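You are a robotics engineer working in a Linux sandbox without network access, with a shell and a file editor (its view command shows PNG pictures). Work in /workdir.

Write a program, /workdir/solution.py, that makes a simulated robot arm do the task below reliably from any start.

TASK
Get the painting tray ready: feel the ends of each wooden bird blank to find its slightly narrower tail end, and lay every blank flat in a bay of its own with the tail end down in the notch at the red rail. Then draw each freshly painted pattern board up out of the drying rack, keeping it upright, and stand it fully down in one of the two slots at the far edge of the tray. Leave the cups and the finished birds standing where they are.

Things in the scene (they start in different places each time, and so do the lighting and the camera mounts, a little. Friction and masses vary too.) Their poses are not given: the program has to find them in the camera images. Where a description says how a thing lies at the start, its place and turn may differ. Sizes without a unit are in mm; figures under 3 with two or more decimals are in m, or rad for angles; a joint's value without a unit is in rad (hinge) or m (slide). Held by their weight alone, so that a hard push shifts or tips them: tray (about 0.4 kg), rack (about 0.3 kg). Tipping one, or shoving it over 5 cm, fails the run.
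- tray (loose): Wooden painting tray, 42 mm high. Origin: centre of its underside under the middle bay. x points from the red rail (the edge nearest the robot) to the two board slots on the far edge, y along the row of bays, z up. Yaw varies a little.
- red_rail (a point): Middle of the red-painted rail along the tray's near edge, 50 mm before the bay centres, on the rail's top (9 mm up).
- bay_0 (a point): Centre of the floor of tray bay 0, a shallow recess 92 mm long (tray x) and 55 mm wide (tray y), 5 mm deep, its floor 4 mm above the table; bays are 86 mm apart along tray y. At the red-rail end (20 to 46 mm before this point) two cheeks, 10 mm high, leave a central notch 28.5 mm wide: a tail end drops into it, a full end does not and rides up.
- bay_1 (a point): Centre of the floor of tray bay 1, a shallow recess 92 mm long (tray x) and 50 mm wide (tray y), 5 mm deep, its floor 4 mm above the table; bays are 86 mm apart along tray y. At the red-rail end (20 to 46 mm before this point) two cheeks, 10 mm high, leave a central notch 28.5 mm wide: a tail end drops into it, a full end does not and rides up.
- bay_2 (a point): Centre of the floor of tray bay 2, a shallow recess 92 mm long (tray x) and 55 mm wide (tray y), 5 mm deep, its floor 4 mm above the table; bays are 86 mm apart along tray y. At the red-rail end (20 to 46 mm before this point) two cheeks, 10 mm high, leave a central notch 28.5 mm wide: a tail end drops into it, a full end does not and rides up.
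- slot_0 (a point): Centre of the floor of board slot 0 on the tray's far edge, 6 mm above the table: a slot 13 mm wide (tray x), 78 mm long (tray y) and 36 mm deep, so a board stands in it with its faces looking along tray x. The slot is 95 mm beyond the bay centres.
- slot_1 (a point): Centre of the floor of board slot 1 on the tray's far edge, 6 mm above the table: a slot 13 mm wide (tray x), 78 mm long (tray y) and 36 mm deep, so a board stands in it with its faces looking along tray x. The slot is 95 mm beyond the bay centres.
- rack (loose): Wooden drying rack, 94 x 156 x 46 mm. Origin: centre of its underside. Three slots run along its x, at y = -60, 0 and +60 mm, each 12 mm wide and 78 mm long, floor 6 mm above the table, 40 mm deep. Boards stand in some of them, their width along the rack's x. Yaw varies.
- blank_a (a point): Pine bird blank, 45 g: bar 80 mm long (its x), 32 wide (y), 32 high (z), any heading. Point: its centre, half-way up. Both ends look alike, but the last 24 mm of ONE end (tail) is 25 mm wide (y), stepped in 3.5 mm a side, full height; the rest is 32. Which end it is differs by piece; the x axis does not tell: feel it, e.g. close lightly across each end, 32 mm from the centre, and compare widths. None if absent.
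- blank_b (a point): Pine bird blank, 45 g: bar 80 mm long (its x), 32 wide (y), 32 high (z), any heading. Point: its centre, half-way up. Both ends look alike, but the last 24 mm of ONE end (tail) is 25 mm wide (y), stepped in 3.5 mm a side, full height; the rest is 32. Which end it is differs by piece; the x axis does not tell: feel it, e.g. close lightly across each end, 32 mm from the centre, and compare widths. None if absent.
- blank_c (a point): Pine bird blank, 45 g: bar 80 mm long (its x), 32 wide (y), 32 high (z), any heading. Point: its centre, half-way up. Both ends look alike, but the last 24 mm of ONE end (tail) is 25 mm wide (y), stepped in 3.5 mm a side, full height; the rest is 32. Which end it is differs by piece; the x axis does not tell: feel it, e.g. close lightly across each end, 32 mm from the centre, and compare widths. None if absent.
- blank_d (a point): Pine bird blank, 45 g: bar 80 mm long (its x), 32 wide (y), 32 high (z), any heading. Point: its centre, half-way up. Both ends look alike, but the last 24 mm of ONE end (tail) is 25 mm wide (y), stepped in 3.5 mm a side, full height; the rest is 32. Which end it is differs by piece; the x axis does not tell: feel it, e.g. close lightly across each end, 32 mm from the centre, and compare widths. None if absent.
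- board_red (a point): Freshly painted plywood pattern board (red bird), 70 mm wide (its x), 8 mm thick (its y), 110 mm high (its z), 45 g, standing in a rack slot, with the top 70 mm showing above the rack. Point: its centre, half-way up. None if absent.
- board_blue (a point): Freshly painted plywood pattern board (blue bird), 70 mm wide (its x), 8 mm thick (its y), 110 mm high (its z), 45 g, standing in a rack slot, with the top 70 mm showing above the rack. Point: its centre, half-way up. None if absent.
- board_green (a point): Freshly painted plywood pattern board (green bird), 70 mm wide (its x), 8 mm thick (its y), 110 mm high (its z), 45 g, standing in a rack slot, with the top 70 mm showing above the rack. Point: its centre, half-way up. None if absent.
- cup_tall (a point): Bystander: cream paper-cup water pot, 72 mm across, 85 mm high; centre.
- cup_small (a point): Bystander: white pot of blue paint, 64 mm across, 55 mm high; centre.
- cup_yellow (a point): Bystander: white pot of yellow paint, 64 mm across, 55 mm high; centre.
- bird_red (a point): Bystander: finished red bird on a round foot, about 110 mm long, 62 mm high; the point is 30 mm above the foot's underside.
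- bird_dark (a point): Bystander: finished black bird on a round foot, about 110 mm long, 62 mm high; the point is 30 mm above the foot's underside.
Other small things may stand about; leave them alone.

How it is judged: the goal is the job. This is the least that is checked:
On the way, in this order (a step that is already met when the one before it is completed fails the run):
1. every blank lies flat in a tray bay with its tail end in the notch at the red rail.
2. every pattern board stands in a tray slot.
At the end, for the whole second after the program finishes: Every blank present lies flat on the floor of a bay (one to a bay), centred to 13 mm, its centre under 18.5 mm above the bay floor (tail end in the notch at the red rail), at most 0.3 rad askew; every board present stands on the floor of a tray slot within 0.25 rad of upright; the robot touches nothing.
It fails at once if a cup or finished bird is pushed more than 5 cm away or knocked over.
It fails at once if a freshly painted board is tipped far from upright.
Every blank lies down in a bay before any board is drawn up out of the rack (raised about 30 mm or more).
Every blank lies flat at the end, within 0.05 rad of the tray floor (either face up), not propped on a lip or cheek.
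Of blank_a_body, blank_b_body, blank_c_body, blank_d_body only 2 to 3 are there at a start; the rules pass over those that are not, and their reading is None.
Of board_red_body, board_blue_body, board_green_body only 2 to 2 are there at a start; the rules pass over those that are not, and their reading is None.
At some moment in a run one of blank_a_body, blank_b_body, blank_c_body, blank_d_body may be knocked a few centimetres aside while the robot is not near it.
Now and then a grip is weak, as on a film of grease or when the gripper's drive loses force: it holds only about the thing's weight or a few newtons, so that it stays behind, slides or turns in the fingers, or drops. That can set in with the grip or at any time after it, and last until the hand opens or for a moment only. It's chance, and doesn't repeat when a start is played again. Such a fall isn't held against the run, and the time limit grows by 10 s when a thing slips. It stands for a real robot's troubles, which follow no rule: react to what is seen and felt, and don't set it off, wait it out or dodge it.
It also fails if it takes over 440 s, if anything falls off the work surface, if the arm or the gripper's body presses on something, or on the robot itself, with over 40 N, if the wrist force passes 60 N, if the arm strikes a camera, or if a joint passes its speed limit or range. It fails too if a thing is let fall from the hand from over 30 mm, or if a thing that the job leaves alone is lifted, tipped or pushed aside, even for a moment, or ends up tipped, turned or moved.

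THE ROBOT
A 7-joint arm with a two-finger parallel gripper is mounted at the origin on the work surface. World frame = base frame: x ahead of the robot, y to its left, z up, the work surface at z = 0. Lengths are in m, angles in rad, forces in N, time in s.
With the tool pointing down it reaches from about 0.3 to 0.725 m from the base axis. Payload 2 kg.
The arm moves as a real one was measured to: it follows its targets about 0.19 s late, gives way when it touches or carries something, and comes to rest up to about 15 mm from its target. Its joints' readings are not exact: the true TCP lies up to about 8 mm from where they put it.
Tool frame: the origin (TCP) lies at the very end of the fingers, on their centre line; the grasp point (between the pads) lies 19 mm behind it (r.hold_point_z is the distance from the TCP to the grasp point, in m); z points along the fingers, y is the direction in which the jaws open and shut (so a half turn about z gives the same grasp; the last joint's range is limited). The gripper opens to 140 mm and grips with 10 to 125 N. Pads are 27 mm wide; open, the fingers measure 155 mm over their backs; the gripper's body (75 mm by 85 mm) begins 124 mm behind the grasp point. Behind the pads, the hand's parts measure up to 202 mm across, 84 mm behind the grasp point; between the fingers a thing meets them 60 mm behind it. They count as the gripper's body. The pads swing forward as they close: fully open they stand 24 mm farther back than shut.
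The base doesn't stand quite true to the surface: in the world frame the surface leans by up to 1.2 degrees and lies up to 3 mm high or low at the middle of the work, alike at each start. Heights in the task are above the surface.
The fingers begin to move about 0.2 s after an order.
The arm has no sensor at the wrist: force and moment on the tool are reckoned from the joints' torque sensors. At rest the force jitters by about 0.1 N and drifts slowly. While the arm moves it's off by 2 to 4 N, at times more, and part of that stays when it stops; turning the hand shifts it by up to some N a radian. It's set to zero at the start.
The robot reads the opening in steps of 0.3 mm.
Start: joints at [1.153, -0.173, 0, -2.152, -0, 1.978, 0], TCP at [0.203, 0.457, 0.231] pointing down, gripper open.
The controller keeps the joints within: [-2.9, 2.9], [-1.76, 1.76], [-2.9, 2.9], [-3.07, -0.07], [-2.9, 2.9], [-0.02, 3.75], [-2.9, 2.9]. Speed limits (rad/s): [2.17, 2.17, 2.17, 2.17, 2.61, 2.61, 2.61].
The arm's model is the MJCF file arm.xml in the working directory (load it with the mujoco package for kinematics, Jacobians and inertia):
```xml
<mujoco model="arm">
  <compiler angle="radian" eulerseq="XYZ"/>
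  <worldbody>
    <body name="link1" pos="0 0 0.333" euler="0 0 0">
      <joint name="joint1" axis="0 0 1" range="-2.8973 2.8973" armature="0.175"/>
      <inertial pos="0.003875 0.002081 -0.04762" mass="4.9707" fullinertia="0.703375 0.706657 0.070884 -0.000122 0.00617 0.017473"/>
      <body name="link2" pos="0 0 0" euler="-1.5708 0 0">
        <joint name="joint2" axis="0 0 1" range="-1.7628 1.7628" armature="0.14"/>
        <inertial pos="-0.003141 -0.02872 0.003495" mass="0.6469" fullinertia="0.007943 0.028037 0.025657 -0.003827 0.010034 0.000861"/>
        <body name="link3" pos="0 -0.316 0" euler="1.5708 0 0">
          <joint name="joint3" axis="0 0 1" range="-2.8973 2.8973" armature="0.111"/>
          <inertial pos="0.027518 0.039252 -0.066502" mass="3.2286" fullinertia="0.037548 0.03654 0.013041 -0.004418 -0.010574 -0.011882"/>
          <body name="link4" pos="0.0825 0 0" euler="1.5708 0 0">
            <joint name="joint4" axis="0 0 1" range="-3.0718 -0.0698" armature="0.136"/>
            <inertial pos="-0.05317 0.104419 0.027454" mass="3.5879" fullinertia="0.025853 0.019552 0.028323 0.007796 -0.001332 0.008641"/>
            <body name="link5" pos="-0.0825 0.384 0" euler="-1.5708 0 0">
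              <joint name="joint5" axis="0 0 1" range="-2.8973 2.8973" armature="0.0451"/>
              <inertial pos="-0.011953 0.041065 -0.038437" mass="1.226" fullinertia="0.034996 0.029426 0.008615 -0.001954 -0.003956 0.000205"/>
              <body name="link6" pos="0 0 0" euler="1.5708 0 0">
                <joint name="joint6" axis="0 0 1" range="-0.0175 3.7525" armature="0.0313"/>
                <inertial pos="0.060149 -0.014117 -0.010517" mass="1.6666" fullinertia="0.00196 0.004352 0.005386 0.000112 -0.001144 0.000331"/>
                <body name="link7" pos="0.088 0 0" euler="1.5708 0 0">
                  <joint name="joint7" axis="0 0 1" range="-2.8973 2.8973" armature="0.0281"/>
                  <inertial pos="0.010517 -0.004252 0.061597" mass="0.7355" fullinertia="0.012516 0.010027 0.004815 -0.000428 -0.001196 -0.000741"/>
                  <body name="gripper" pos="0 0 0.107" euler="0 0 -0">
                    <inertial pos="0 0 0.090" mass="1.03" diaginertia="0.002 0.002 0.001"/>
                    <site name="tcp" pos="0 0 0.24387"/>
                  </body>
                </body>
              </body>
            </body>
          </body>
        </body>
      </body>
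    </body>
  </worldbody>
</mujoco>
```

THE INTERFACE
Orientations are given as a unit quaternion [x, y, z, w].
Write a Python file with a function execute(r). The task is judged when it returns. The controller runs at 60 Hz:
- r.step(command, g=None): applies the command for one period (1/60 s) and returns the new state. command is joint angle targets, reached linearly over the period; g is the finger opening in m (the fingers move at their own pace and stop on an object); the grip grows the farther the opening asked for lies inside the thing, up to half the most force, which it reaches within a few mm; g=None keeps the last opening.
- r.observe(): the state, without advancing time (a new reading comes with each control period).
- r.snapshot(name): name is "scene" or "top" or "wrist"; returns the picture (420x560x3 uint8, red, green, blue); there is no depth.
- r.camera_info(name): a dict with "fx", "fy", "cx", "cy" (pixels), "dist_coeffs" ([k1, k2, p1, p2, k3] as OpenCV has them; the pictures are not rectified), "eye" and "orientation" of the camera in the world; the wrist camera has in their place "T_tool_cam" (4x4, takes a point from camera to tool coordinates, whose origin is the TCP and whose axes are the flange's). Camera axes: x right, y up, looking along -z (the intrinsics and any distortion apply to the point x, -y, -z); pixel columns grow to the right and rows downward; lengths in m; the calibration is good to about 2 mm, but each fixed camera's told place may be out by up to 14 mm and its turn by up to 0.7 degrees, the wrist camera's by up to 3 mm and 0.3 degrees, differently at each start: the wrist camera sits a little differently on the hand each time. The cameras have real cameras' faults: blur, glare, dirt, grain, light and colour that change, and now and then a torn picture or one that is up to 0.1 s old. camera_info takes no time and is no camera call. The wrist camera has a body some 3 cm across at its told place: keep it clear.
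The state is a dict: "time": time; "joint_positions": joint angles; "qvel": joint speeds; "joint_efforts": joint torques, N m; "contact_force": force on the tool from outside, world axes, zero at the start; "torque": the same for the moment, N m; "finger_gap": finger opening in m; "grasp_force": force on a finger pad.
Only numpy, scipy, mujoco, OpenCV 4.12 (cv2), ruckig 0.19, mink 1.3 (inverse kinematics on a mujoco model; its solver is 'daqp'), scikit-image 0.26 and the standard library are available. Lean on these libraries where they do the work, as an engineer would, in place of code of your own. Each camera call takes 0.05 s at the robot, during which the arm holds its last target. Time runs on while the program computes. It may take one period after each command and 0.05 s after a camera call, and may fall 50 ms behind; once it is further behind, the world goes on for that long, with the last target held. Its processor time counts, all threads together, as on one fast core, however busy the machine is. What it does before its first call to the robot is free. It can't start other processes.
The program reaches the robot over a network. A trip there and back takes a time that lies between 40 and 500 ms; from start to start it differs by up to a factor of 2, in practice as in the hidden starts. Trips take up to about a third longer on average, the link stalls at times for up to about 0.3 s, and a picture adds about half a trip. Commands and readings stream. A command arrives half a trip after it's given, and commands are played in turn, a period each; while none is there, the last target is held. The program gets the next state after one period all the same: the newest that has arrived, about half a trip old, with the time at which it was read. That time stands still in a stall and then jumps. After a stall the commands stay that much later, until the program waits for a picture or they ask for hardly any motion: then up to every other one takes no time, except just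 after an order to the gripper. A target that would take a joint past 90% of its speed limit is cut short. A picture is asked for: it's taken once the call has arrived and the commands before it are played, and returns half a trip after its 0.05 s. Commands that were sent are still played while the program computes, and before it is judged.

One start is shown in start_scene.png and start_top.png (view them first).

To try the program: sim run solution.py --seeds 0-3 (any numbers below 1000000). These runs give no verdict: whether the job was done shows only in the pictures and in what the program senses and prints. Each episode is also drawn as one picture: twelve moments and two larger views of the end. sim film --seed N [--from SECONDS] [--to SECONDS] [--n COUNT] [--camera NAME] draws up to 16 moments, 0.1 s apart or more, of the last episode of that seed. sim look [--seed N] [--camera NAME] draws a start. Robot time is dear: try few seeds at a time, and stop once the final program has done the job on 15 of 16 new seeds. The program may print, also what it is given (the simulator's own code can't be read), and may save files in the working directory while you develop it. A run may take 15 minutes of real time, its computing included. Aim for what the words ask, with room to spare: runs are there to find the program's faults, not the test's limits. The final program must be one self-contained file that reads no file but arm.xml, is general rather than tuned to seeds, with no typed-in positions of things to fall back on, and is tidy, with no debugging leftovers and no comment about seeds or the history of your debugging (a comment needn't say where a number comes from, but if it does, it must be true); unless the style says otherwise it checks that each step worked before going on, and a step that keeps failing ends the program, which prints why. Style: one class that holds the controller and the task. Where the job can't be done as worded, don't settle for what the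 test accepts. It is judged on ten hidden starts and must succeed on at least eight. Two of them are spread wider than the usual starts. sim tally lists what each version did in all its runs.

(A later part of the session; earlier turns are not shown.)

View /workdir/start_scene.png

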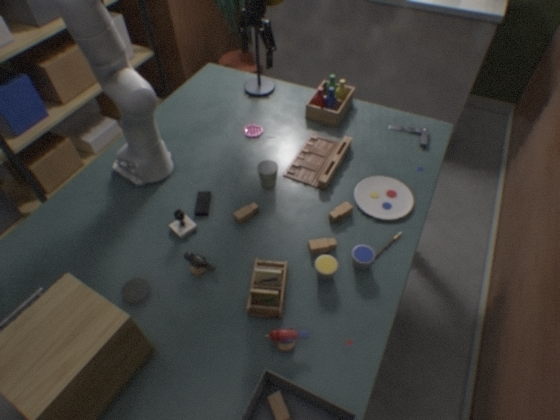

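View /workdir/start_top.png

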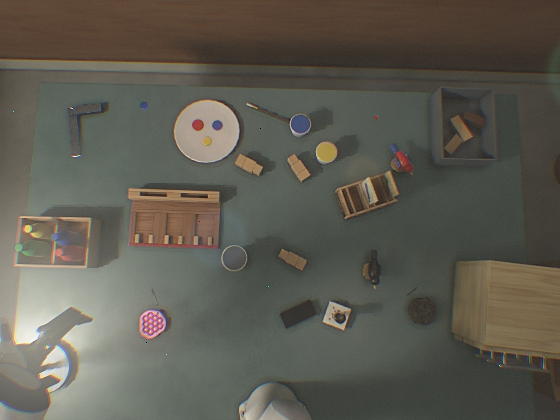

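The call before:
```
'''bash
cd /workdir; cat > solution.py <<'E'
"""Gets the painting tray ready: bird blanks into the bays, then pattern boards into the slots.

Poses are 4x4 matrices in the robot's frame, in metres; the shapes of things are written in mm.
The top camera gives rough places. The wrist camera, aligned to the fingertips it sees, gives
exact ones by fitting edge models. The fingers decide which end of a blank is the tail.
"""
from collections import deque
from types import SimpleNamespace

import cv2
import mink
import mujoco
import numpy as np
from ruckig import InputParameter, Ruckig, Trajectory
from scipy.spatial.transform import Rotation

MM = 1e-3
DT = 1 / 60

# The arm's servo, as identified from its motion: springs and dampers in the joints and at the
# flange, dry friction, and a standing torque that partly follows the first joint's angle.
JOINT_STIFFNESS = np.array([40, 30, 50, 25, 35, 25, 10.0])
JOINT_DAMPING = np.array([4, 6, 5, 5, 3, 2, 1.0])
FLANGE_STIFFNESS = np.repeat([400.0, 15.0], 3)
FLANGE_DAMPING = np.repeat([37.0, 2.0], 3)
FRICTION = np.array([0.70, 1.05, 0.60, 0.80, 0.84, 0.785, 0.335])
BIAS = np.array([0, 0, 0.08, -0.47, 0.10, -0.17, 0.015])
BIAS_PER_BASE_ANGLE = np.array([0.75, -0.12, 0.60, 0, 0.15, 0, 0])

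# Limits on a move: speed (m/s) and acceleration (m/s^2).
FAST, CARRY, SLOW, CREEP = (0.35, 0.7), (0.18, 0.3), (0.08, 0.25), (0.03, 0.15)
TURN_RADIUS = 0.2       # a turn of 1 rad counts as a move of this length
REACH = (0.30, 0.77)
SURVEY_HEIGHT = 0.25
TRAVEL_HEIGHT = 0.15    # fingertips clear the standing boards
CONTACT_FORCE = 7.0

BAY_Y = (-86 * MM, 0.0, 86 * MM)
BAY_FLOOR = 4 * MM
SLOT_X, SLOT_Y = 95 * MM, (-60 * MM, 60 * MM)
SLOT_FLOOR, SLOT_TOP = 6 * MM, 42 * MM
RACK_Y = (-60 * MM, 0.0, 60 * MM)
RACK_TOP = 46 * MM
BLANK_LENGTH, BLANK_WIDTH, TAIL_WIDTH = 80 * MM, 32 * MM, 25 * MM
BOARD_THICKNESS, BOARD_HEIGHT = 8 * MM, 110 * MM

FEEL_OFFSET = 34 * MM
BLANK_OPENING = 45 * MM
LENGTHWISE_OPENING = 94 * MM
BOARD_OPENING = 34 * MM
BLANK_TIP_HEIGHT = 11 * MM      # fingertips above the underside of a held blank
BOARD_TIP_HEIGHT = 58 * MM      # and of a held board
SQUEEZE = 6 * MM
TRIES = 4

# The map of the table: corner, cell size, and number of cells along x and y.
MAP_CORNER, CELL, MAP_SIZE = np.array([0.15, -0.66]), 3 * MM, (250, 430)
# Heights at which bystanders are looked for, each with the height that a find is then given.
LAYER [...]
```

        """An image as a map of the plane at a height above the table; zero outside the picture."""
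        a, b, c = self.plane
        to_world = np.array([[0, CELL, MAP_CORNER[0]], [CELL, 0, MAP_CORNER[1]],
                             [c * CELL, b * CELL, a + (b, c) @ MAP_CORNER + height], [0, 0, 1]])
        return cv2.warpPerspective(image.astype(np.float32), view.K @ (np.linalg.inv(view.T) @ to_world)[:3],
                                   MAP_SIZE[::-1], flags=cv2.INTER_LINEAR | cv2.WARP_INVERSE_MAP)

    def colours(self, view):
        """How much each pixel looks like wood (0 to 1), and whether it looks like the bare table."""
        rgb = cv2.GaussianBlur(view.rgb, (0, 0), 1.0)
        total = rgb.sum(2) + 20
        teal, blue = (rgb[..., 1] - rgb[..., 0]) / total, (rgb[..., 2] - rgb[..., 1]) / total
        middle = np.s_[20:240:3, 100:460:3] if view.hand else np.s_[130:340:3, 130:430:3]
        sample = teal[middle] >= np.median(teal[middle])
        table_teal, table_blue, table_total = (np.median(a[middle][sample]) for a in (teal, blue, total))
        wood = np.clip((table_teal + table_blue - teal - blue - 0.04) / 0.09, 0, 1)
        wood *= (teal - table_teal > -0.33) & (blue - table_blue < -0.015)
        table = (teal > 0.5 * table_teal) & (np.abs(blue - table_blue) < 0.05) & (total > 0.3 * table_total)
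        return wood, table

    # ------------------------------------------------------------------ the scene

    def on_table(self, x, y, yaw=0.0, height=0.0):
        """A pose parallel to the table, at a height above it."""
        _, b, c = self.plane
        return twist([x, y, self.plane @ (1, x, y) + height, c, -b, 0]) @ pose(yaw=yaw)

    def level(self, T):
        """The same place and heading, parallel to the table."""
        return self.on_table(*T[:2, 3], heading(T), self.height(T))

    def height(self, T):
        return T[2, 3] - self.plane @ (1, *T[:2, 3])

    def note_table_point(self, T):
        """Refits the table's plane with one more point that lies on it."""
        self.heights.append(T[:3, 3])
        points = np.array(self.heights)
        rows = np.vstack([np.c_[np.ones(len(points)), points[:, :2]], [[0, 0.1, 0], [0, 0, 0.1]]])
        self.plane = np.linalg.lstsq(rows, np.r_[points[:, 2], 0, 0], rcond=None)[0]

    def seat(self, bay):
        return self.tray @ pose(1 * MM, BAY_Y[bay], BAY_FLOOR)

    def stand(self, slot):
        """A board's pose in a tray slot, turned so that the camera is over the tray when holding it."""
        return self.tray @ pose(SLOT_X, SLOT_Y[slot], SLOT_FLOOR, np.sign(SLOT_Y[slot]) * np.pi / 2)

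    def things(self, without=None):
        """Shapes and poses of the job's things that are standing or lying somewhere."""
        found = [(BLANK, T) for T in self.loose] + [(BLANK, self.seat(bay)) for bay in self.filled_bays]
        found += [(BOARD, T) for T in self.racked.values()] + [(BOARD, self.stand(slot)) for slot in self.filled_slots]
        found = [(shape, T) for shape, T in found if without is None or distance(T, without) > 20 * MM]
        return found + [(shape, T) for shape, T in ((TRAY, self.tray), (RACK, self.rack)) if T is not None]

    def footprint(self, T, x, y, margin=0.0):
        """Mask of the map's cells in a rectangle given in a thing's frame."""
        local = (self.cells - T[:2, 3]) @ pose(yaw=heading(T))[:2, :2]
        return np.all(np.abs(local - (np.mean(x), np.mean(y))) <= np.ptp([x, y], axis=1) / 2 + margin, axis=2)

    def height_map(self, without=None):
        heights = self.bystanders.copy()
        for shape, T in self.things(without):
            for x, y, z in shape.boxes:
                inside = self.footprint(T, x, y, 1 * MM)
                heights[inside] = np.maximum(heights[inside], max(self.height(T), 0) + z[1])
        return heights

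    def map_bystanders(self, views):
        """Heights of all that is neither table nor part of the job: space that no view sees through."""
        votes = []
        for view in views:
            known = self.silhouette(view, self.things() + ([(view.hand, view.tool)] if view.hand else []), 4)
            other = (~self.colours(view)[1] & ~known).astype(np.uint8)
            other = cv2.morphologyEx(other, cv2.MORPH_OPEN, np.ones((2, 2), np.uint8))
            other = cv2.morphologyEx(other, cv2.MORPH_CLOSE, cv2.getStructuringElement(cv2.MORPH_ELLIPSE, (11, 11)))
            other = cv2.dilate(other, np.ones((3, 3), np.uint8)) > 0
            votes.append(np.where(known, 0, np.where(other, 1, -1)))
        self.bystanders[:] = 0
        for level, top in LAYERS:
            layers = np.array([self.rectify(view, vote, level) for view, vote in zip(views, votes)])
            taken = (layers.max(0) > 0.5) & (layers.min(0) > -0.5)
            self.bystanders[cv2.morphologyEx(taken.astype(np.uint8), cv2.MORPH_OPEN, np.ones((3, 3), np.uint8)) > 0] = top

    def rectangles(self, wood, size, yaws, count, least):
        """Best places for a rectangle of wood with none around it, as poses on the table."""
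        n = int((np.hypot(*size) / 2 + 20 * MM) / CELL)
        grid = CELL * (np.dstack(np.indices((2 * n + 1,) * 2)) - n)
        scores = []
        for yaw in yaws:
            outside = (np.abs(grid @ pose(yaw=yaw)[:2, :2]) - np.array(size) / 2).max(2)
            inner, ring = outside < -1.5 * MM, (outside > 4 * MM) & (outside < 14 * MM)
            scores.append(cv2.filter2D(wood, -1, inner / inner.sum() - ring / ring.sum(), borderType=cv2.BORDER_CONSTANT))
        radius = np.linalg.norm(self.cells, axis=2)
        best = np.max(scores, axis=0) * ((radius > REACH[0] - 0.03) & (radius < REACH[1] + 0.03))
        found = []
        while len(found) < count and best.max() > least:
            i, j = np.unravel_index(best.argmax(), MAP_SIZE)
            T = self.on_table(*self.cells[i, j], yaws[np.argmax([s[i, j] for s in scores])])
            found.append(T)
            best[self.footprint(T, (-size[0] / 2, size[0] / 2), (-size[1] / 2, size[1] / 2), 8 * MM)] = 0
        return found

    def wood_map(self, view, height, hidden):
        return self.rectify(view, self.colours(view)[0] * ~self.silhouette(view, hidden, 1), height)

    def locate(self, view, shape, guess, span, turn, others=()):
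        """Searches for a thing that stands level, then fits its place, height and heading."""
        rough = self.search(view, shape, guess, span, turn, others).T
        return self.fit(view, shape, rough, [5 * MM, 5 * MM, 4 * MM, 0.004, 0.004, 0.05], others)

    def locate_blank(self, view, guess, span=12 * MM, turn=0.2):
        """The better fit of a blank lying either way round."""
        others = self.things(without=guess)
        return max((self.locate(view, BLANK, T, span, turn, others) for T in (guess, guess @ HALF_TURN)),
                   key=lambda fit: fit.support)

    def blanks_in(self, view):
        """Fits of the blanks that a picture shows on the table."""
        fixed = [(shape, T) for shape, T in self.things() if shape is not BLANK]
        wood = self.wood_map(view, 26 * MM, fixed)
        guesses = self.rectangles(wood, (BLANK_LENGTH, BLANK_WIDTH), np.arange(0, np.pi, np.pi / 18), 7, 0.4)
        return [self.locate_blank(view, guess, 10 * MM, 0.15) for guess in guesses]

    def align_wrist_camera(self, views):
        """Shifts the wrist camera's told mount so that the fingertips appear where they are."""
        fits = [self.fit(view, view.hand, view.tool, [3 * MM] * 3 + [0] * 3, reaches=(6, 4, 3, 2, 1.5)) for view in views]
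        shifts = [offset(view.tool, fit.T)[:3] for view, fit in zip(views, fits) if fit.support > 0.6]
        if not shifts:
            raise RuntimeError("the wrist camera does not show the fingertips clearly")
        self.mount = pose(*-np.median(shifts, axis=0)) @ self.mount
        for view in views:
            view.T = view.tool @ self.mount

    def align_top_camera(self, view):
        """Turns and shifts the top camera's told pose so that tray and rack appear where they are."""
        pairs = []
        for shape, T in ((TRAY, self.tray), (RACK, self.rack)):
            rough = self.search(view, shape, T, 36 * MM, 0.03, self.things()[:-2]).T
            pairs.append((self.fit(view, shape, rough, [5 * MM, 5 * MM, 0, 0, 0, 0.01]).T[:3, 3], T[:3, 3]))
        (seen_a, true_a), (seen_b, true_b) = pairs
        seen, true = complex(*(seen_b - seen_a)[:2]), complex(*(true_b - true_a)[:2])
        lift = (abs(true / seen) - 1) * view.T[2, 3]
        eye = view.T[:3, 3]
        middle = eye + ((seen_a + seen_b) / 2 - eye) * abs(true / seen) + (0, 0, lift)
        correction = pose(*(true_a + true_b) / 2, np.angle(true / seen)) @ pose(*-middle) @ pose(z=lift)
        if abs(true / seen - 1) < 0.04:
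            self.top_correction = correction @ self.top_correction
            view.T = correction @ view.T
            return True
        return False

    def view_from_above(self, x, y):
        """A wrist picture from survey height, with the camera about over a place."""
        place = np.array([x + 0.05, y])
        radius = np.linalg.norm(place)
        self.travel(self.on_table(*place * np.clip(radius, 0.35, 0.69) / radius, 0.0, SURVEY_HEIGHT) @ DOWN)
        self.rest()
        return self.look()

    def find_fixture(self, name, shape, guesses):
        """Looks at each rough place in turn until the wrist camera recognises the tray or the rack."""
        for guess in guesses * 2:
            view = self.view_from_above(*guess[:2, 3])
            fit = self.locate(view, shape, guess, 44 * MM, 0.2)
            if fit.support > 0.5:
                return view, fit.T
        raise RuntimeError(f"the {name} was not found")

    def survey(self):
        """Finds tray, rack, boards, blanks and bystanders."""
        top = self.look("top")
        trays = self.rectangles(self.wood_map(top, 15 * MM, []), (0.164, 0.262), np.arange(-0.8, 0.81, 0.08), 2, 0.2)
        tray_view, tray = self.find_fixture("tray", TRAY, [T @ pose(-28 * MM) for T in trays])
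        racks = self.rectangles(self.wood_map(top, RACK_TOP, [(TRAY, tray)]), (0.094, 0.156),
                                np.arange(-np.pi / 2, np.pi / 2, np.pi / 24), 4, 0.1)
        racks = sorted((self.search(top, RACK, T, 24 * MM, 0.2) for T in racks), key=lambda found: -found.score)
        between = (tray[1, 3] + racks[0].T[1, 3]) / 2 if racks else 0.0
        views = [tray_view, self.view_from_above(0.40, between + 0.05), self.view_from_above(0.62, between)]
        rack_view, rack = self.find_fixture("rack", RACK, [found.T for found in racks[:3]])
        views.append(rack_view)

        self.align_wrist_camera(views)
        for view, shape, T in ((tray_view, TRAY, tray), (rack_view, RACK, rack)):
            self.note_table_point(self.locate(view, shape, T, 6 * MM, 0.0).T)
        self.tray = self.locate(tray_view, TRAY, self.level(tray), 6 * MM, 0.0).T
        self.rack = self.locate(rack_view, RACK, self.level(rack), 6 * MM, 0.0).T
        self.find_boards(views)
        if self.align_top_camera(top):
            views.append(top)
        self.find_blanks(views)
        self.map_bystanders(views)
        self.say(f"found the tray, the rack with boards in slots {sorted(self.racked)}, and {len(self.loose)} blanks")

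    def find_boards(self, views):
        """Takes the two rack slots where a board's edges show best."""
        places = [self.rack @ pose(0, y, SLOT_FLOOR) for y in RACK_Y]
        scores = [sum(self.search(view, BOARD, T, 6 * MM, 0.0, [(RACK, self.rack)]).score for view in views) for T in places]
        self.racked = {int(slot): places[slot] for slot in np.argsort(scores)[1:]}

    def find_blanks(self, views):
        """Adds the blanks that the pictures show on the table to those known."""
        fits = sorted((fit for view in views for fit in self.blanks_in(view)), key=lambda fit: -fit.support)
        for fit in fits:
            if fit.support > 0.6 and all(distance(fit.T, T) > 30 * MM for T in self.loose):
                self.loose.append(fit.T)

    # ------------------------------------------------------------------ keeping clear

    def clearance(self, heights, places, gap):
        """Least sideways room between the upright hand, at each of the tool poses, and what stands around."""
        near = (heights > 0) & (np.linalg.norm(self.cells - places[0][:2, 3], axis=2) < 0.22)
        cells, tops, room = self.cells[near], heights[near], 0.05
        for T in places:
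            local = np.abs((cells - T[:2, 3]) @ pose(yaw=heading(T))[:2, :2])
            for level, half_x, half_y in hand_profile(gap):
                beyond = local[tops > self.height(T) + swing(gap) + level - 2 * MM] - (half_x, half_y)
                room = np.min(np.linalg.norm(np.maximum(beyond, 0), axis=1) + np.minimum(beyond.max(1), 0), initial=room)
        return room

    def travel(self, goal):
        """Takes the empty hand to a pose, crossing the table above everything on it."""
        here = self.tool_pose(self.q)
        if self.height(here) < TRAVEL_HEIGHT - 5 * MM:
            self.move(pose(z=TRAVEL_HEIGHT - self.height(here)) @ here)
        self.move(goal)

    def carry(self, goal):
        """Lifts the load no higher than its way needs, takes it over a pose and lowers it to there."""
        here, heights = self.tool_pose(self.q), self.height_map()
        below = transform(self.held.T, self.held.shape.points)[:, 2].max()
        radius = np.hypot(*transform(self.held.T, self.held.shape.points)[:, :2].T).max()
        rings = [(-below, radius)] + [(level, np.hypot(x, y)) for level, x, y in hand_profile(self.held.width)]

        def height_needed(a, b):
            u = np.clip((self.cells - a) @ (b - a) / (np.sum((b - a) ** 2) + 1e-9), 0, 1)
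            away = np.linalg.norm(self.cells - a - u[..., None] * (b - a), axis=2)
            return max(heights[away < size + 12 * MM].max() - level for level, size in rings) + 14 * MM

        start, end = here[:2, 3], goal[:2, 3]
        side = np.array([start[1] - end[1], end[0] - start[0]]) / (distance(here, goal) + 1e-9)
        vias = [(start + end) / 2 + s * side for s in (-0.16, -0.08, 0.08, 0.16)]
        routes = [[start, end]] + [[start, via, end] for via in vias if 0.34 < np.linalg.norm(via) < 0.7]
        needs = [max(map(height_needed, route, route[1:])) for route in routes]
        best = int(np.argmin(np.array(needs) + 15 * MM * (np.arange(len(routes)) > 0)))
        z = max(needs[best], self.height(here), self.height(goal))
        stops = [pose(z=z - self.height(here)) @ here]
        stops += [self.on_table(*via, heading(here), z) @ DOWN for via in routes[best][1:-1]]
        stops += [pose(z=z - self.height(goal)) @ goal, goal]
        return all(self.holding() and self.move(T, CARRY) for T in stops)

    # ------------------------------------------------------------------ handling

    def over(self, T, tip_height, gap):
        """Tool pose that points down at a thing, the fingertips at a height above its underside."""
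        return self.level(T) @ pose(z=tip_height - swing(gap)) @ DOWN

    def descend(self, goal):
        """Lowers the open hand around a thing; backs off if the fingers land on something."""
        here = self.tool_pose(self.q)
        above = pose(z=min(45 * MM, here[2, 3] - goal[2, 3])) @ goal
        self.move(above)
        self.settle(1.5 * MM)
        if self.move(goal, SLOW, guarded=True):
            self.rest()
            if self.tool_pose()[2, 3] - goal[2, 3] < 4 * MM:
                self.settle(0.8 * MM)
                return True
        self.say("the fingers met something on the way down")
        self.move(above, SLOW)
        return False

    def grasp(self, shape, T, width):
        """Closes on a thing whose pose is T; the pads centre and square it."""
        gap = self.fingers(width - SQUEEZE)
        if abs(gap - width) > 2.5 * MM:
            self.say(f"the fingers closed to {gap / MM:.1f} mm, not {width / MM:.0f} mm")
            self.fingers(width + 13 * MM)
            return False
        d = offset(self.tool_pose() @ DOWN, T)
        in_hand = DOWN @ pose(d[0], 0, d[2], np.round(d[5] / (np.pi / 2)) * np.pi / 2)
        self.held = SimpleNamespace(shape=shape, T=in_hand, width=width)
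        return True

    def release(self, opening):
        self.held = None
        self.fingers(opening)

    def load_in_place(self, view):
        """Whether the load still shows in the fingers where it was grasped."""
        if not self.holding():
            return False
        expected = view.tool @ self.held.T
        fit = self.fit(view, self.held.shape, expected, [2 * MM, 1 * MM, 2 * MM, 0.003, 0.02, 0.003], self.things())
        d = offset(expected, fit.T)
        return fit.support > 0.4 and np.abs(d[:3]).max() < 3.5 * MM and np.abs(d[3:]).max() < 0.05

    def lower_load(self, goal):
        """Lowers the load until it bears on something, and returns how far above the goal it stopped."""
        if self.move(pose(z=-4 * MM) @ goal, CREEP, guarded=True):
            self.rest(0.1)
            self.relax()
        return self.tool_pose()[2, 3] - goal[2, 3]

    def line_up(self, target, hover):
        """Brings the load exactly over its place in the tray; target() gives that from the tray's pose.

        Returns the tool pose that puts the load there, or None if the load has slipped.
        """
        doubts = 0
        for _ in range(5):
            self.settle(0.6 * MM)
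            view = self.look()
            if not self.load_in_place(view):
                doubts += 1
                if doubts == 2 or not self.holding():
                    return None
                continue
            others = self.things()[:-2] + [(self.held.shape, view.tool @ self.held.T)]
            fit = self.locate(view, TRAY, self.tray, 10 * MM, 0.03, others)
            if fit.support < 0.4:
                continue
            self.tray = fit.T
            goal = self.level(target()) @ np.linalg.inv(self.held.T)
            miss = offset(goal, view.tool)
            if abs(miss[0]) < 1.2 * MM and abs(miss[1]) < 0.6 * MM and abs(miss[5]) < 0.01:
                return goal
            self.move(pose(z=hover) @ goal, SLOW)
        if fit.support < 0.4:
            raise RuntimeError("the tray cannot be made out from above its place")
        self.settle(0.6 * MM)
        return goal

    # ------------------------------------------------------------------ blanks

    def inspect_blank(self, guess):
        """Looks closely at a loose blank, from where the hand will come down; None if it is gone."""
        self.opening = 70 * MM
        self.travel(self.over(guess, TRAVEL_HEIGHT, 0.0))
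        self.rest(0.1)
        for _ in range(2):
            view = self.look()
            fit = self.locate_blank(view, guess)
            if fit.support < 0.7:
                others = [T for T in self.loose if T is not guess]
                moved = [f for f in self.blanks_in(view) if all(distance(f.T, T) > 30 * MM for T in others)]
                fit = max([fit] + moved, key=lambda f: f.support)
            if fit.support > 0.55:
                return fit.T
        return None

    def feel_width(self):
        """Closes lightly, first on a full end's width and then, if nothing is met, on a tail's."""
        for width in (BLANK_WIDTH, TAIL_WIDTH):
            gap = self.fingers(width - 1.5 * MM)
            if gap > width - 0.9 * MM:
                break
        self.fingers(BLANK_OPENING)
        return gap

    def feel_ends(self, blank):
        """Feels both ends; returns the blank's pose with the tail at -x, or None if the widths make no sense."""
        ends = [self.over(blank @ pose(x), BLANK_TIP_HEIGHT, BLANK_WIDTH) for x in (-FEEL_OFFSET, FEEL_OFFSET)]
        if not self.descend(ends[0]):
            return None
        widths = [self.feel_width()]
        self.move(ends[1], SLOW)
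        self.settle(0.8 * MM)
        widths.append(self.feel_width())
        self.say(f"the ends feel {widths[0] / MM:.1f} and {widths[1] / MM:.1f} mm wide")
        if not np.allclose(sorted(widths), (TAIL_WIDTH, BLANK_WIDTH), atol=2 * MM):
            return None
        return blank if widths[0] < widths[1] else blank @ HALF_TURN

    def room_to_feel(self, heights, blank):
        places = [self.over(blank @ pose(x), BLANK_TIP_HEIGHT, BLANK_WIDTH) for x in (0, -FEEL_OFFSET, FEEL_OFFSET)]
        return self.clearance(heights, places, BLANK_OPENING)

    def free_place(self, heights, near):
        """The nearest pose on the table with ample room for a blank and the hand all round it."""
        room = cv2.distanceTransform((heights == 0).astype(np.uint8), cv2.DIST_L2, 5) * CELL
        room_high = cv2.distanceTransform((heights < 0.07).astype(np.uint8), cv2.DIST_L2, 5) * CELL
        radius = np.linalg.norm(self.cells, axis=2)
        cost = np.linalg.norm(self.cells - near[:2, 3], axis=2) - 20 * np.minimum(np.minimum(room, room_high - 0.03), 0.075)
        cost[(radius < 0.38) | (radius > 0.66) | (np.abs(self.cells[..., 1]) > 0.4)] = np.inf
        return self.on_table(*self.cells[np.unravel_index(cost.argmin(), MAP_SIZE)])

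    def set_aside(self):
        """Lays the held blank on a free part of the table, where it can be taken afresh."""
        place = self.free_place(self.height_map(), self.tool_pose())
        goal = place @ np.linalg.inv(self.held.T)
        if self.carry(pose(z=25 * MM) @ goal):
            self.settle(2 * MM)
            self.lower_load(goal)
            self.loose.insert(0, place)
        self.release(self.held.width + 16 * MM)

    def move_into_the_open(self, heights, blank):
        """Takes a hemmed-in blank by whichever grip has most room and sets it aside."""
        grips = [(blank @ pose(x * MM), BLANK_WIDTH, BLANK_OPENING - 2 * MM) for x in (0, 10, 20)]
        grips.append((blank @ pose(yaw=np.pi / 2), BLANK_LENGTH, LENGTHWISE_OPENING))
        rooms = [self.clearance(heights, [self.over(T, 17 * MM, width)], gap) for T, width, gap in grips]
        grip, width, self.opening = grips[int(np.argmax(np.minimum(rooms, 6 * MM)))]
        if max(rooms) < -4 * MM:
            self.say("there is no room for the fingers at this blank")
            return
        if abs(wrap(heading(grip) - heading(self.tool_pose()))) > np.pi / 2:
            grip = grip @ HALF_TURN
        self.travel(self.over(grip, TRAVEL_HEIGHT, 0.0))
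        self.rest()
        fit = self.locate(self.look(), BLANK, blank, 6 * MM, 0.05, self.things(without=blank))
        seen = fit.T @ np.linalg.inv(blank)
        if fit.support > 0.5 and self.descend(self.over(seen @ grip, 17 * MM, width)) and self.grasp(BLANK, fit.T, width):
            self.loose.pop(0)
            self.set_aside()

    def lay_blank(self):
        """One try at getting the first loose blank a step nearer to its bay."""
        blank = self.inspect_blank(self.loose[0])
        if blank is None:
            self.say("the blank is not where it was seen")
            self.loose.pop(0)
            return
        self.loose[0] = blank
        self.note_table_point(blank)
        heights = self.height_map(without=blank)
        if self.room_to_feel(heights, blank) < 3 * MM:
            self.say("too little room to feel this blank where it lies")
            self.move_into_the_open(heights, blank)
            return
        self.opening = BLANK_OPENING
        self.move(self.over(blank, TRAVEL_HEIGHT, 0.0))
        felt = self.feel_ends(blank)
        if felt is None:
            return
        if felt is not blank:
            self.travel(self.over(felt, TRAVEL_HEIGHT, 0.0))
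        else:
            self.move(self.over(blank @ pose(FEEL_OFFSET), 45 * MM, 0.0), CARRY)
        self.move(self.over(felt, 50 * MM, 0.0), CARRY)
        self.rest()
        fit = self.locate(self.look(), BLANK, felt, 6 * MM, 0.06, self.things(without=felt))
        if fit.support < 0.45 or not self.descend(self.over(fit.T @ pose(2 * MM), BLANK_TIP_HEIGHT, BLANK_WIDTH)):
            return
        if self.grasp(BLANK, fit.T, BLANK_WIDTH):
            self.loose.pop(0)
            self.put_in_bay()

    def put_in_bay(self):
        bay = max(set(range(len(BAY_Y))) - self.filled_bays)
        hover = 20 * MM
        if self.carry(pose(z=hover) @ self.level(self.seat(bay)) @ np.linalg.inv(self.held.T)):
            for _ in range(TRIES):
                goal = self.line_up(lambda: self.seat(bay), hover)
                if goal is None:
                    break
                short = self.lower_load(goal)
                if short < 4 * MM and self.holding():
                    self.release(BLANK_WIDTH + 8 * MM)
                    self.filled_bays.add(bay)
                    self.say(f"laid a blank in bay {bay}")
                    return
                self.say(f"the blank stopped {short / MM:.1f} mm above the bay's floor")
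                self.move(pose(z=hover) @ goal, SLOW)
        if self.holding():
            self.say("the blank has shifted in the fingers or will not go in; setting it aside")
            self.set_aside()
        else:
            self.say("the blank has slipped from the fingers")
            self.release(BLANK_OPENING)

    def seated(self, view, bay):
        """Whether the picture shows a blank lying flat in a bay with its tail in the notch."""
        seat = self.seat(bay)
        others = self.things(without=seat)
        rough = self.search(view, BLANK, seat, 6 * MM, 0.04, others).T
        fit = self.fit(view, BLANK, rough, [4 * MM, 2 * MM, 3 * MM, 0.01, 0.05, 0.03], others)
        d = np.abs(offset(seat, fit.T))
        return fit.support > 0.5 and np.all(d < [8 * MM, 4 * MM, 4 * MM, 0.07, 0.07, 0.12])

    def review_blanks(self):
        """Checks the bays and searches the table for blanks that are still loose."""
        self.opening = 0.14
        views = [self.view_from_above(*self.tray[:2, 3])]
        fit = self.locate(views[0], TRAY, self.tray, 20 * MM, 0.08, self.things()[:-2])
        if fit.support > 0.4:
            self.tray = fit.T
        self.filled_bays = {bay for bay in range(len(BAY_Y)) if self.seated(views[0], bay)}
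        between = (self.tray[1, 3] + self.rack[1, 3]) / 2
        views += [self.view_from_above(0.40, between + 0.05), self.view_from_above(0.62, between)]
        self.find_blanks(views)

    def lay_blanks(self):
        total = len(self.loose)
        for _ in range(3 * TRIES + 3):
            if not self.loose:
                self.review_blanks()
                total = max(total, len(self.loose) + len(self.filled_bays))
                if not self.loose:
                    break
            heights = [self.height_map(without=T) for T in self.loose]
            rooms = [min(self.room_to_feel(h, T), 6 * MM) for h, T in zip(heights, self.loose)]
            self.loose.insert(0, self.loose.pop(int(np.argmax(rooms))))
            self.lay_blank()
        if self.loose or len(self.filled_bays) < max(total, 2):
            raise RuntimeError(f"only {len(self.filled_bays)} blanks could be laid in bays")

    # ------------------------------------------------------------------ boards

    def draw_board(self, rack_slot):
        """Grasps a board and draws it straight up out of the rack."""
        board = self.racked[rack_slot]
        if abs(wrap(heading(board) - np.arctan2(board[1, 3], board[0, 3]))) > np.pi / 2:
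            board = board @ HALF_TURN
        self.opening = BOARD_OPENING
        self.travel(self.over(board @ pose(35 * MM), TRAVEL_HEIGHT + 20 * MM, 0.0))
        self.rest(0.1)
        view = self.look()
        rack = self.locate(view, RACK, self.rack, 14 * MM, 0.06, self.things()[:-2])
        if rack.support < 0.35:
            return False
        board = rack.T @ np.linalg.inv(self.rack) @ board
        self.rack = rack.T
        others = self.things(without=board)
        rough = self.search(view, BOARD, board, 4 * MM, 0.0, others).T
        fit = self.fit(view, BOARD, rough, [3 * MM, 2 * MM, 0.5 * MM, 0.03, 0, 0.02], others)
        board = board @ pose(np.clip(offset(board, fit.T)[0], -4 * MM, 4 * MM))
        self.move(self.over(board, TRAVEL_HEIGHT - 15 * MM, 0.0))
        self.settle(1.5 * MM)
        if not (self.descend(self.over(board, BOARD_TIP_HEIGHT, BOARD_THICKNESS)) and self.grasp(BOARD, board, BOARD_THICKNESS)):
            return False
        del self.racked[rack_slot]
        self.move(pose(z=RACK_TOP + 8 * MM) @ self.tool_pose(self.q), CREEP)
        return True

    def stand_board(self, slot):
        hover = SLOT_TOP - SLOT_FLOOR + 9 * MM
        if not self.carry(pose(z=hover) @ self.level(self.stand(slot)) @ np.linalg.inv(self.held.T)):
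            return False
        for _ in range(TRIES):
            goal = self.line_up(lambda: self.stand(slot), hover)
            if goal is None:
                return False
            short = self.lower_load(goal)
            if short < 4 * MM:
                self.release(24 * MM)
                self.filled_slots.add(slot)
                self.say(f"stood a board in slot {slot}")
                return True
            self.say(f"the board stopped {short / MM:.1f} mm above the slot's floor")
            self.move(pose(z=hover) @ goal, SLOW)
        return False

    def stand_boards(self):
        for slot in (1, 0):
            rack_slot = min(self.racked, key=lambda k: distance(self.racked[k], self.tray))
            if not any(self.draw_board(rack_slot) for _ in range(TRIES)):
                raise RuntimeError("a board could not be drawn out of the rack")
            if not self.stand_board(slot):
                raise RuntimeError("a board could not be stood in its slot")

    def run(self):
        try:
            self.survey()
            self.lay_blanks()
            self.stand_boards()
            self.view_from_above(*self.tray[:2, 3])
            self.say("the tray is ready")
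        except RuntimeError as error:
            self.say(f"stopped: {error}")


def execute(r):
    TrayRobot(r).run()
E
cat > dev/off1.py <<'E'
import sys; sys.path.insert(0,'.')
import pickle,time,numpy as np,cv2
from solution import *
np.set_printoptions(precision=2,suppress=True,linewidth=200)
show=lambda T:np.r_[T[:3,3]*1000,Rotation.from_matrix(T[:3,:3]).as_euler('zyx',degrees=True)]
class Fake:
    def __init__(s,info,st): s.info=info; s.st=st
    def camera_info(s,n): return s.info[n]
    def observe(s): return s.st
if __name__=='__main__':
  O=[]
  for fn,idx in(('p1',(8,13,15,16)),('p2',(5,8,9,10)),('p3',(2,3,4,6))):
    log,pics,info=pickle.load(open(f'data/{fn}.pkl','rb')); b=TrayRobot(Fake(info,log[0][1]))
    def mk(i): b.state=pics[i][2]; return b.make_view(pics[i][0],pics[i][1])
    seq=iter([idx[0],idx[1],idx[3],idx[2],idx[2],idx[2]])
    b.look=lambda n:mk(0); V=[]
    def vfa(x,y): V.append(mk(next(seq))); print('  want',x,y); return V[-1]
    b.view_from_above=vfa
    t=time.time(); b.survey(); print(time.time()-t,b.plane*1000,show(b.tray),show(b.rack),show(b.top_correction),[show(T) for T in b.loose])
    V.append(mk(0))
    for v in V: print('   ',[(show(f.T)[:4].round(0).tolist(),round(float(f.support),2)) for f in b.blanks_in(v)])
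    print([b.room_to_feel(b.height_map(T),T) for T in b.loose])
    a=np.dstack([b.rectify(V[-1],V[-1].rgb[...,k],.03) for k in(2,1,0)]).astype('u1')
    h=cv2.applyColorMap((b.height_map()*2100).clip(0,255).astype('u1'),cv2.COLORMAP_TURBO)
    w=cv2.cvtColor((b.wood_map(V[-1],.03,[])*255).astype('u1'),cv2.COLOR_GRAY2BGR)
    O.append(np.hstack([x[::-1,::-1] for x in(a,h,w)]))
  cv2.imwrite('m.png',cv2.resize(np.vstack(O),None,fx=1.5,fy=1.5))
  b.q=b.solve(pose(.5,0,.15)@DOWN,np.array([0,.3,0,-2,0,2.3,0.]),0); q0=b.q
  for x,y,z in((.5,0,.15),(.35,0,.15),(.35,0,.01),(.72,0,.01),(.72,0,.15)):
    for yaw in(2.6,3.13):
      b.q=q0; t=time.time()
      try: R=b.path(pose(x,y,z,yaw)@DOWN,FAST); print(x,z,yaw,R[-1],len(R),time.time()-t,abs(np.diff(R,axis=0)).max(0)*60)
      except RuntimeError as e: print(x,z,yaw,e,b.ik.q)
E
python dev/off1.py
```

View /workdir/m.png

```text
  want 0.4553576360654824 0.26846090978519893
  want 0.4 -0.0010451345676656537
  want 0.62 -0.051045134567665656
  want 0.5358260231113479 -0.37189125199432616
  29.9 s  found the tray, the rack with boards in slots [1, 2], and 5 blanks
1.9957408905029297 [-0.82 -5.46 38.4 ] [450.15 270.37   7.2   -7.45   0.2    1.78] [ 542.87 -385.    -13.72   14.9     0.31    2.17] [ 2.79 -8.81 14.03  0.25  0.   -0.  ] [array([449.82, -56.27,  -4.2 , 157.81,   0.3 ,   2.21]), array([588.24, -22.87,  -4.57,  23.8 ,   0.28,   2.18]), array([ 706.9 , -141.25,   -9.59,    3.96,    0.3 ,    2.17]), array([512.17, 593.51,  20.37, -87.81,   0.27,   2.2 ]), array([ 563.03, -470.61,  -21.14,   13.91,    0.3 ,    2.2 ])]
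    [([509.0, 600.0, 19.0, 77.0], 0.35), ([541.0, 429.0, 11.0, -131.0], 0.1), ([555.0, 93.0, -0.0, 140.0], 0.0), ([426.0, 520.0, 17.0, -175.0], 0.34), ([456.0, -57.0, -2.0, 160.0], 0.63), ([480.0, 521.0, 17.0, -174.0], 0.25), ([430.0, -38.0, -4.0, -83.0], 0.22)]
    [([712.0, -294.0, -16.0, 80.0], 0.42), ([374.0, -238.0, -12.0, -28.0], 0.25), ([338.0, -262.0, -13.0, -149.0], 0.33)]
    [([563.0, -465.0, -23.0, -168.0], 0.56), ([697.0, -138.0, -9.0, 173.0], 0.44), ([451.0, -83.0, -4.0, 172.0], 0.18)]
    [([563.0, -471.0, -21.0, 14.0], 0.65)]
    [([450.0, -56.0, -4.0, 158.0], 1.0), ([588.0, -23.0, -5.0, 24.0], 0.94), ([707.0, -141.0, -10.0, 4.0], 0.67), ([512.0, 594.0, 20.0, -88.0], 0.66), ([393.0, -659.0, -28.0, 175.0], 0.5), ([301.0, -430.0, -20.0, 90.0], 0.47), ([417.0, -632.0, -27.0, 96.0], 0.54)]
[np.float64(-0.018856324063772086), np.float64(0.05), np.float64(-0.013993349016356762), np.float64(-0.018982207828145244), np.float64(-0.017193198041702558)]
  want 0.4493576360654824 0.24753909021480114
  want 0.4 0.04316207045907168
  want 0.62 -0.0068379295409283225
  want 0.5382053271181338 -0.24016894659042787
  44.7 s  found the tray, the rack with boards in slots [0, 1], and 5 blanks
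2.388103723526001 [ 5.12 -1.01  5.7 ] [461.66 229.83   6.11   8.2   -0.1    0.31] [ 549.05 -263.09    2.76   23.61    0.09    0.36] [ 13.57 -15.71  21.21  -0.76   0.    -0.  ] [array([ 426.19, -200.46,   -0.26, -124.29,    0.1 ,    0.38]), array([428.19,  24.56,   5.42,  25.08,   0.05,   0.31]), array([ 644.71,  -49.6 ,    0.3 , -102.87,   -0.07,    0.28]), array([ 687.9 , -105.94,    5.28, -104.48,    0.07,    0.33]), array([405.99, 597.59,  10.78, -89.29,   0.05,   0.32])]
    [([433.0, 26.0, -0.0, 26.0], 0.87), ([396.0, 555.0, 8.0, 94.0], 0.43), ([512.0, 590.0, 8.0, 95.0], 0.41), ([681.0, -105.0, 4.0, 110.0], 0.0), ([426.0, 528.0, 6.0, -1.0], 0.4), ([485.0, 529.0, 6.0, -1.0], 0.38), ([705.0, -99.0, 4.0, 60.0], 0.0)]
    [([429.0, 23.0, -2.0, 27.0], 0.98), ([432.0, -199.0, 1.0, -124.0], 0.91), ([645.0, -50.0, 0.0, -103.0], 0.99), ([706.0, -280.0, 2.0, -130.0], 0.34), ([790.0, -178.0, 4.0, 132.0], 0.41), ([777.0, 183.0, 5.0, 130.0], 0.0)]
    [([426.0, -200.0, -0.0, -124.0], 1.0), ([303.0, -427.0, 1.0, 118.0], 0.21), ([372.0, -528.0, 1.0, -9.0], 0.31), ([781.0, -137.0, 5.0, -140.0], 0.4), ([637.0, -74.0, 4.0, 60.0], 0.23), ([382.0, -592.0, 2.0, 148.0], 0.2), ([353.0, -565.0, 2.0, -62.0], 0.14)]
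    [([426.0, -201.0, -2.0, -124.0], 0.93), ([638.0, -51.0, 1.0, -104.0], 0.79), ([387.0, -552.0, 0.0, 177.0], 0.37), ([379.0, -635.0, 2.0, 177.0], 0.35), ([377.0, -612.0, 2.0, 82.0], 0.45), ([410.0, -579.0, 1.0, 86.0], 0.48), ([391.0, -578.0, -1.0, 80.0], 0.37)]
    [([428.0, 25.0, 5.0, 25.0], 0.99), ([427.0, -200.0, 4.0, -125.0], 0.85), ([688.0, -106.0, 5.0, -104.0], 0.8), ([406.0, 598.0, 11.0, -89.0], 0.71), ([519.0, 597.0, 11.0, -82.0], 0.54), ([769.0, -158.0, 2.0, 3.0], 0.46), ([410.0, -638.0, 2.0, 93.0], 0.41)]
[np.float64(0.010809088449442249), np.float64(0.004115608983601693), np.float64(0.008250724959380014), np.float64(-0.010524659225155095), np.float64(-0.018962327124223473)]
  want 0.40135763606548247 0.31946090978519887
  want 0.4 0.0676928049084516
  want 0.62 0.017692804908451598
  want 0.5165625834305518 -0.28255552192715594
  16.9 s  found the tray, the rack with boards in slots [1, 2], and 5 blanks
2.291442394256592 [ 3.47 -0.62  3.34] [421.4  318.22   4.11  -7.74  -0.36   0.62] [ 533.7  -284.2     2.12   10.44    0.03    0.16] [20.78  4.08 -1.62 -0.59  0.   -0.  ] [array([466.61,  73.37,   0.25,  93.17,  -0.07,   0.13]), array([ 510.27, -160.75,    1.99,    7.83,    0.02,    0.29]), array([587.24, -78.56,   2.71, 161.82,  -0.04,   0.31]), array([512.95, 593.66,   6.59,  93.77,   0.  ,   0.19]), array([ 169.63, -632.5 ,    2.67, -101.76,    0.07,    0.21])]
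    [([467.0, 73.0, 0.0, 93.0], 1.0), ([395.0, 559.0, 5.0, -80.0], 0.39), ([596.0, -74.0, 2.0, 161.0], 0.9), ([486.0, 532.0, 4.0, -4.0], 0.32), ([425.0, 530.0, 5.0, -173.0], 0.32), ([510.0, 585.0, 8.0, -74.0], 0.42), ([567.0, -38.0, 3.0, -96.0], 0.09)]
    [([463.0, 72.0, -3.0, 93.0], 0.9), ([592.0, -75.0, 5.0, 160.0], 0.91), ([515.0, -159.0, -1.0, 7.0], 0.96), ([735.0, 219.0, 4.0, 140.0], 0.0), ([405.0, -315.0, 2.0, 137.0], 0.39), ([716.0, -330.0, 2.0, 110.0], 0.0), ([741.0, 279.0, 4.0, 140.0], 0.0)]
    [([492.0, -159.0, 3.0, 140.0], 0.0), ([359.0, -267.0, 1.0, -8.0], 0.08), ([483.0, -183.0, 3.0, 30.0], 0.0)]
    [([510.0, -161.0, 2.0, 8.0], 0.99), ([383.0, -547.0, 1.0, -15.0], 0.41), ([587.0, -79.0, 3.0, 162.0], 0.99), ([381.0, -597.0, 2.0, 174.0], 0.41), ([381.0, -573.0, 0.0, 84.0], 0.21), ([458.0, 28.0, 4.0, -94.0], 0.44), ([400.0, -574.0, 3.0, 75.0], 0.45)]
    [([510.0, -154.0, 3.0, 7.0], 0.79), ([462.0, 76.0, 3.0, 91.0], 0.92), ([513.0, 594.0, 7.0, 94.0], 0.7), ([409.0, -633.0, 3.0, 91.0], 0.37), ([170.0, -632.0, 3.0, -102.0], 0.62), ([591.0, -74.0, 4.0, 159.0], 0.93), ([205.0, -637.0, 1.0, 9.0], 0.1)]
[np.float64(0.02126836474193257), np.float64(0.004061351793584904), np.float64(-0.01566756451984089), np.float64(-0.018937065887900513), np.float64(-0.018185994249372922)]
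0.5 0.15 2.6 [ 0.08 -0.1  -0.08 -2.29 -0.01  2.19 -2.59] 137 0.019558191299438477 [0.37 0.   0.36 0.   0.04 0.   1.75]
0.5 0.15 3.13 the arm cannot reach [0.5  0.   0.15] [ 0.44 -0.11 -0.43 -2.29 -0.06  2.19 -2.89]
0.35 0.15 2.6 [ 0.08 -0.58 -0.08 -2.73 -0.05  2.15 -2.56] 137 0.01927018165588379 [0.37 0.34 0.36 0.32 0.24 0.07 1.75]
0.35 0.15 3.13 [ 0.76 -0.76 -0.73 -2.7  -0.54  2.02 -2.69] 155 0.021525144577026367 [1.74 0.65 1.71 0.27 1.19 0.4  1.75]
0.35 0.01 2.6 [ 0.07 -0.23 -0.08 -2.88 -0.04  2.65 -2.57] 137 0.01908397674560547 [0.32 0.14 0.36 0.43 0.18 0.33 1.75]
0.35 0.01 3.13 [ 0.64 -0.3  -0.73 -2.87 -0.39  2.61 -2.86] 155 0.020731449127197266 [1.51 0.16 1.71 0.36 0.88 0.27 1.75]
0.72 0.01 2.6 [ 0.06  0.72 -0.08 -1.46  0.06  2.19 -2.63] 137 0.01944589614868164 [0.29 0.56 0.36 0.66 0.29 0.12 1.75]
0.72 0.01 3.13 the arm cannot reach [0.7  0.   0.03] [ 0.22  0.64 -0.27 -1.59  0.2   2.2  -2.91]
0.72 0.15 2.6 [ 0.06  0.58 -0.08 -1.33  0.04  1.91 -2.62] 137 0.019152164459228516 [0.27 0.48 0.36 0.74 0.21 0.26 1.75]
0.72 0.15 3.13 the arm cannot reach [0.7  0.   0.15] [ 0.23  0.52 -0.29 -1.46  0.16  1.95 -2.91]
```

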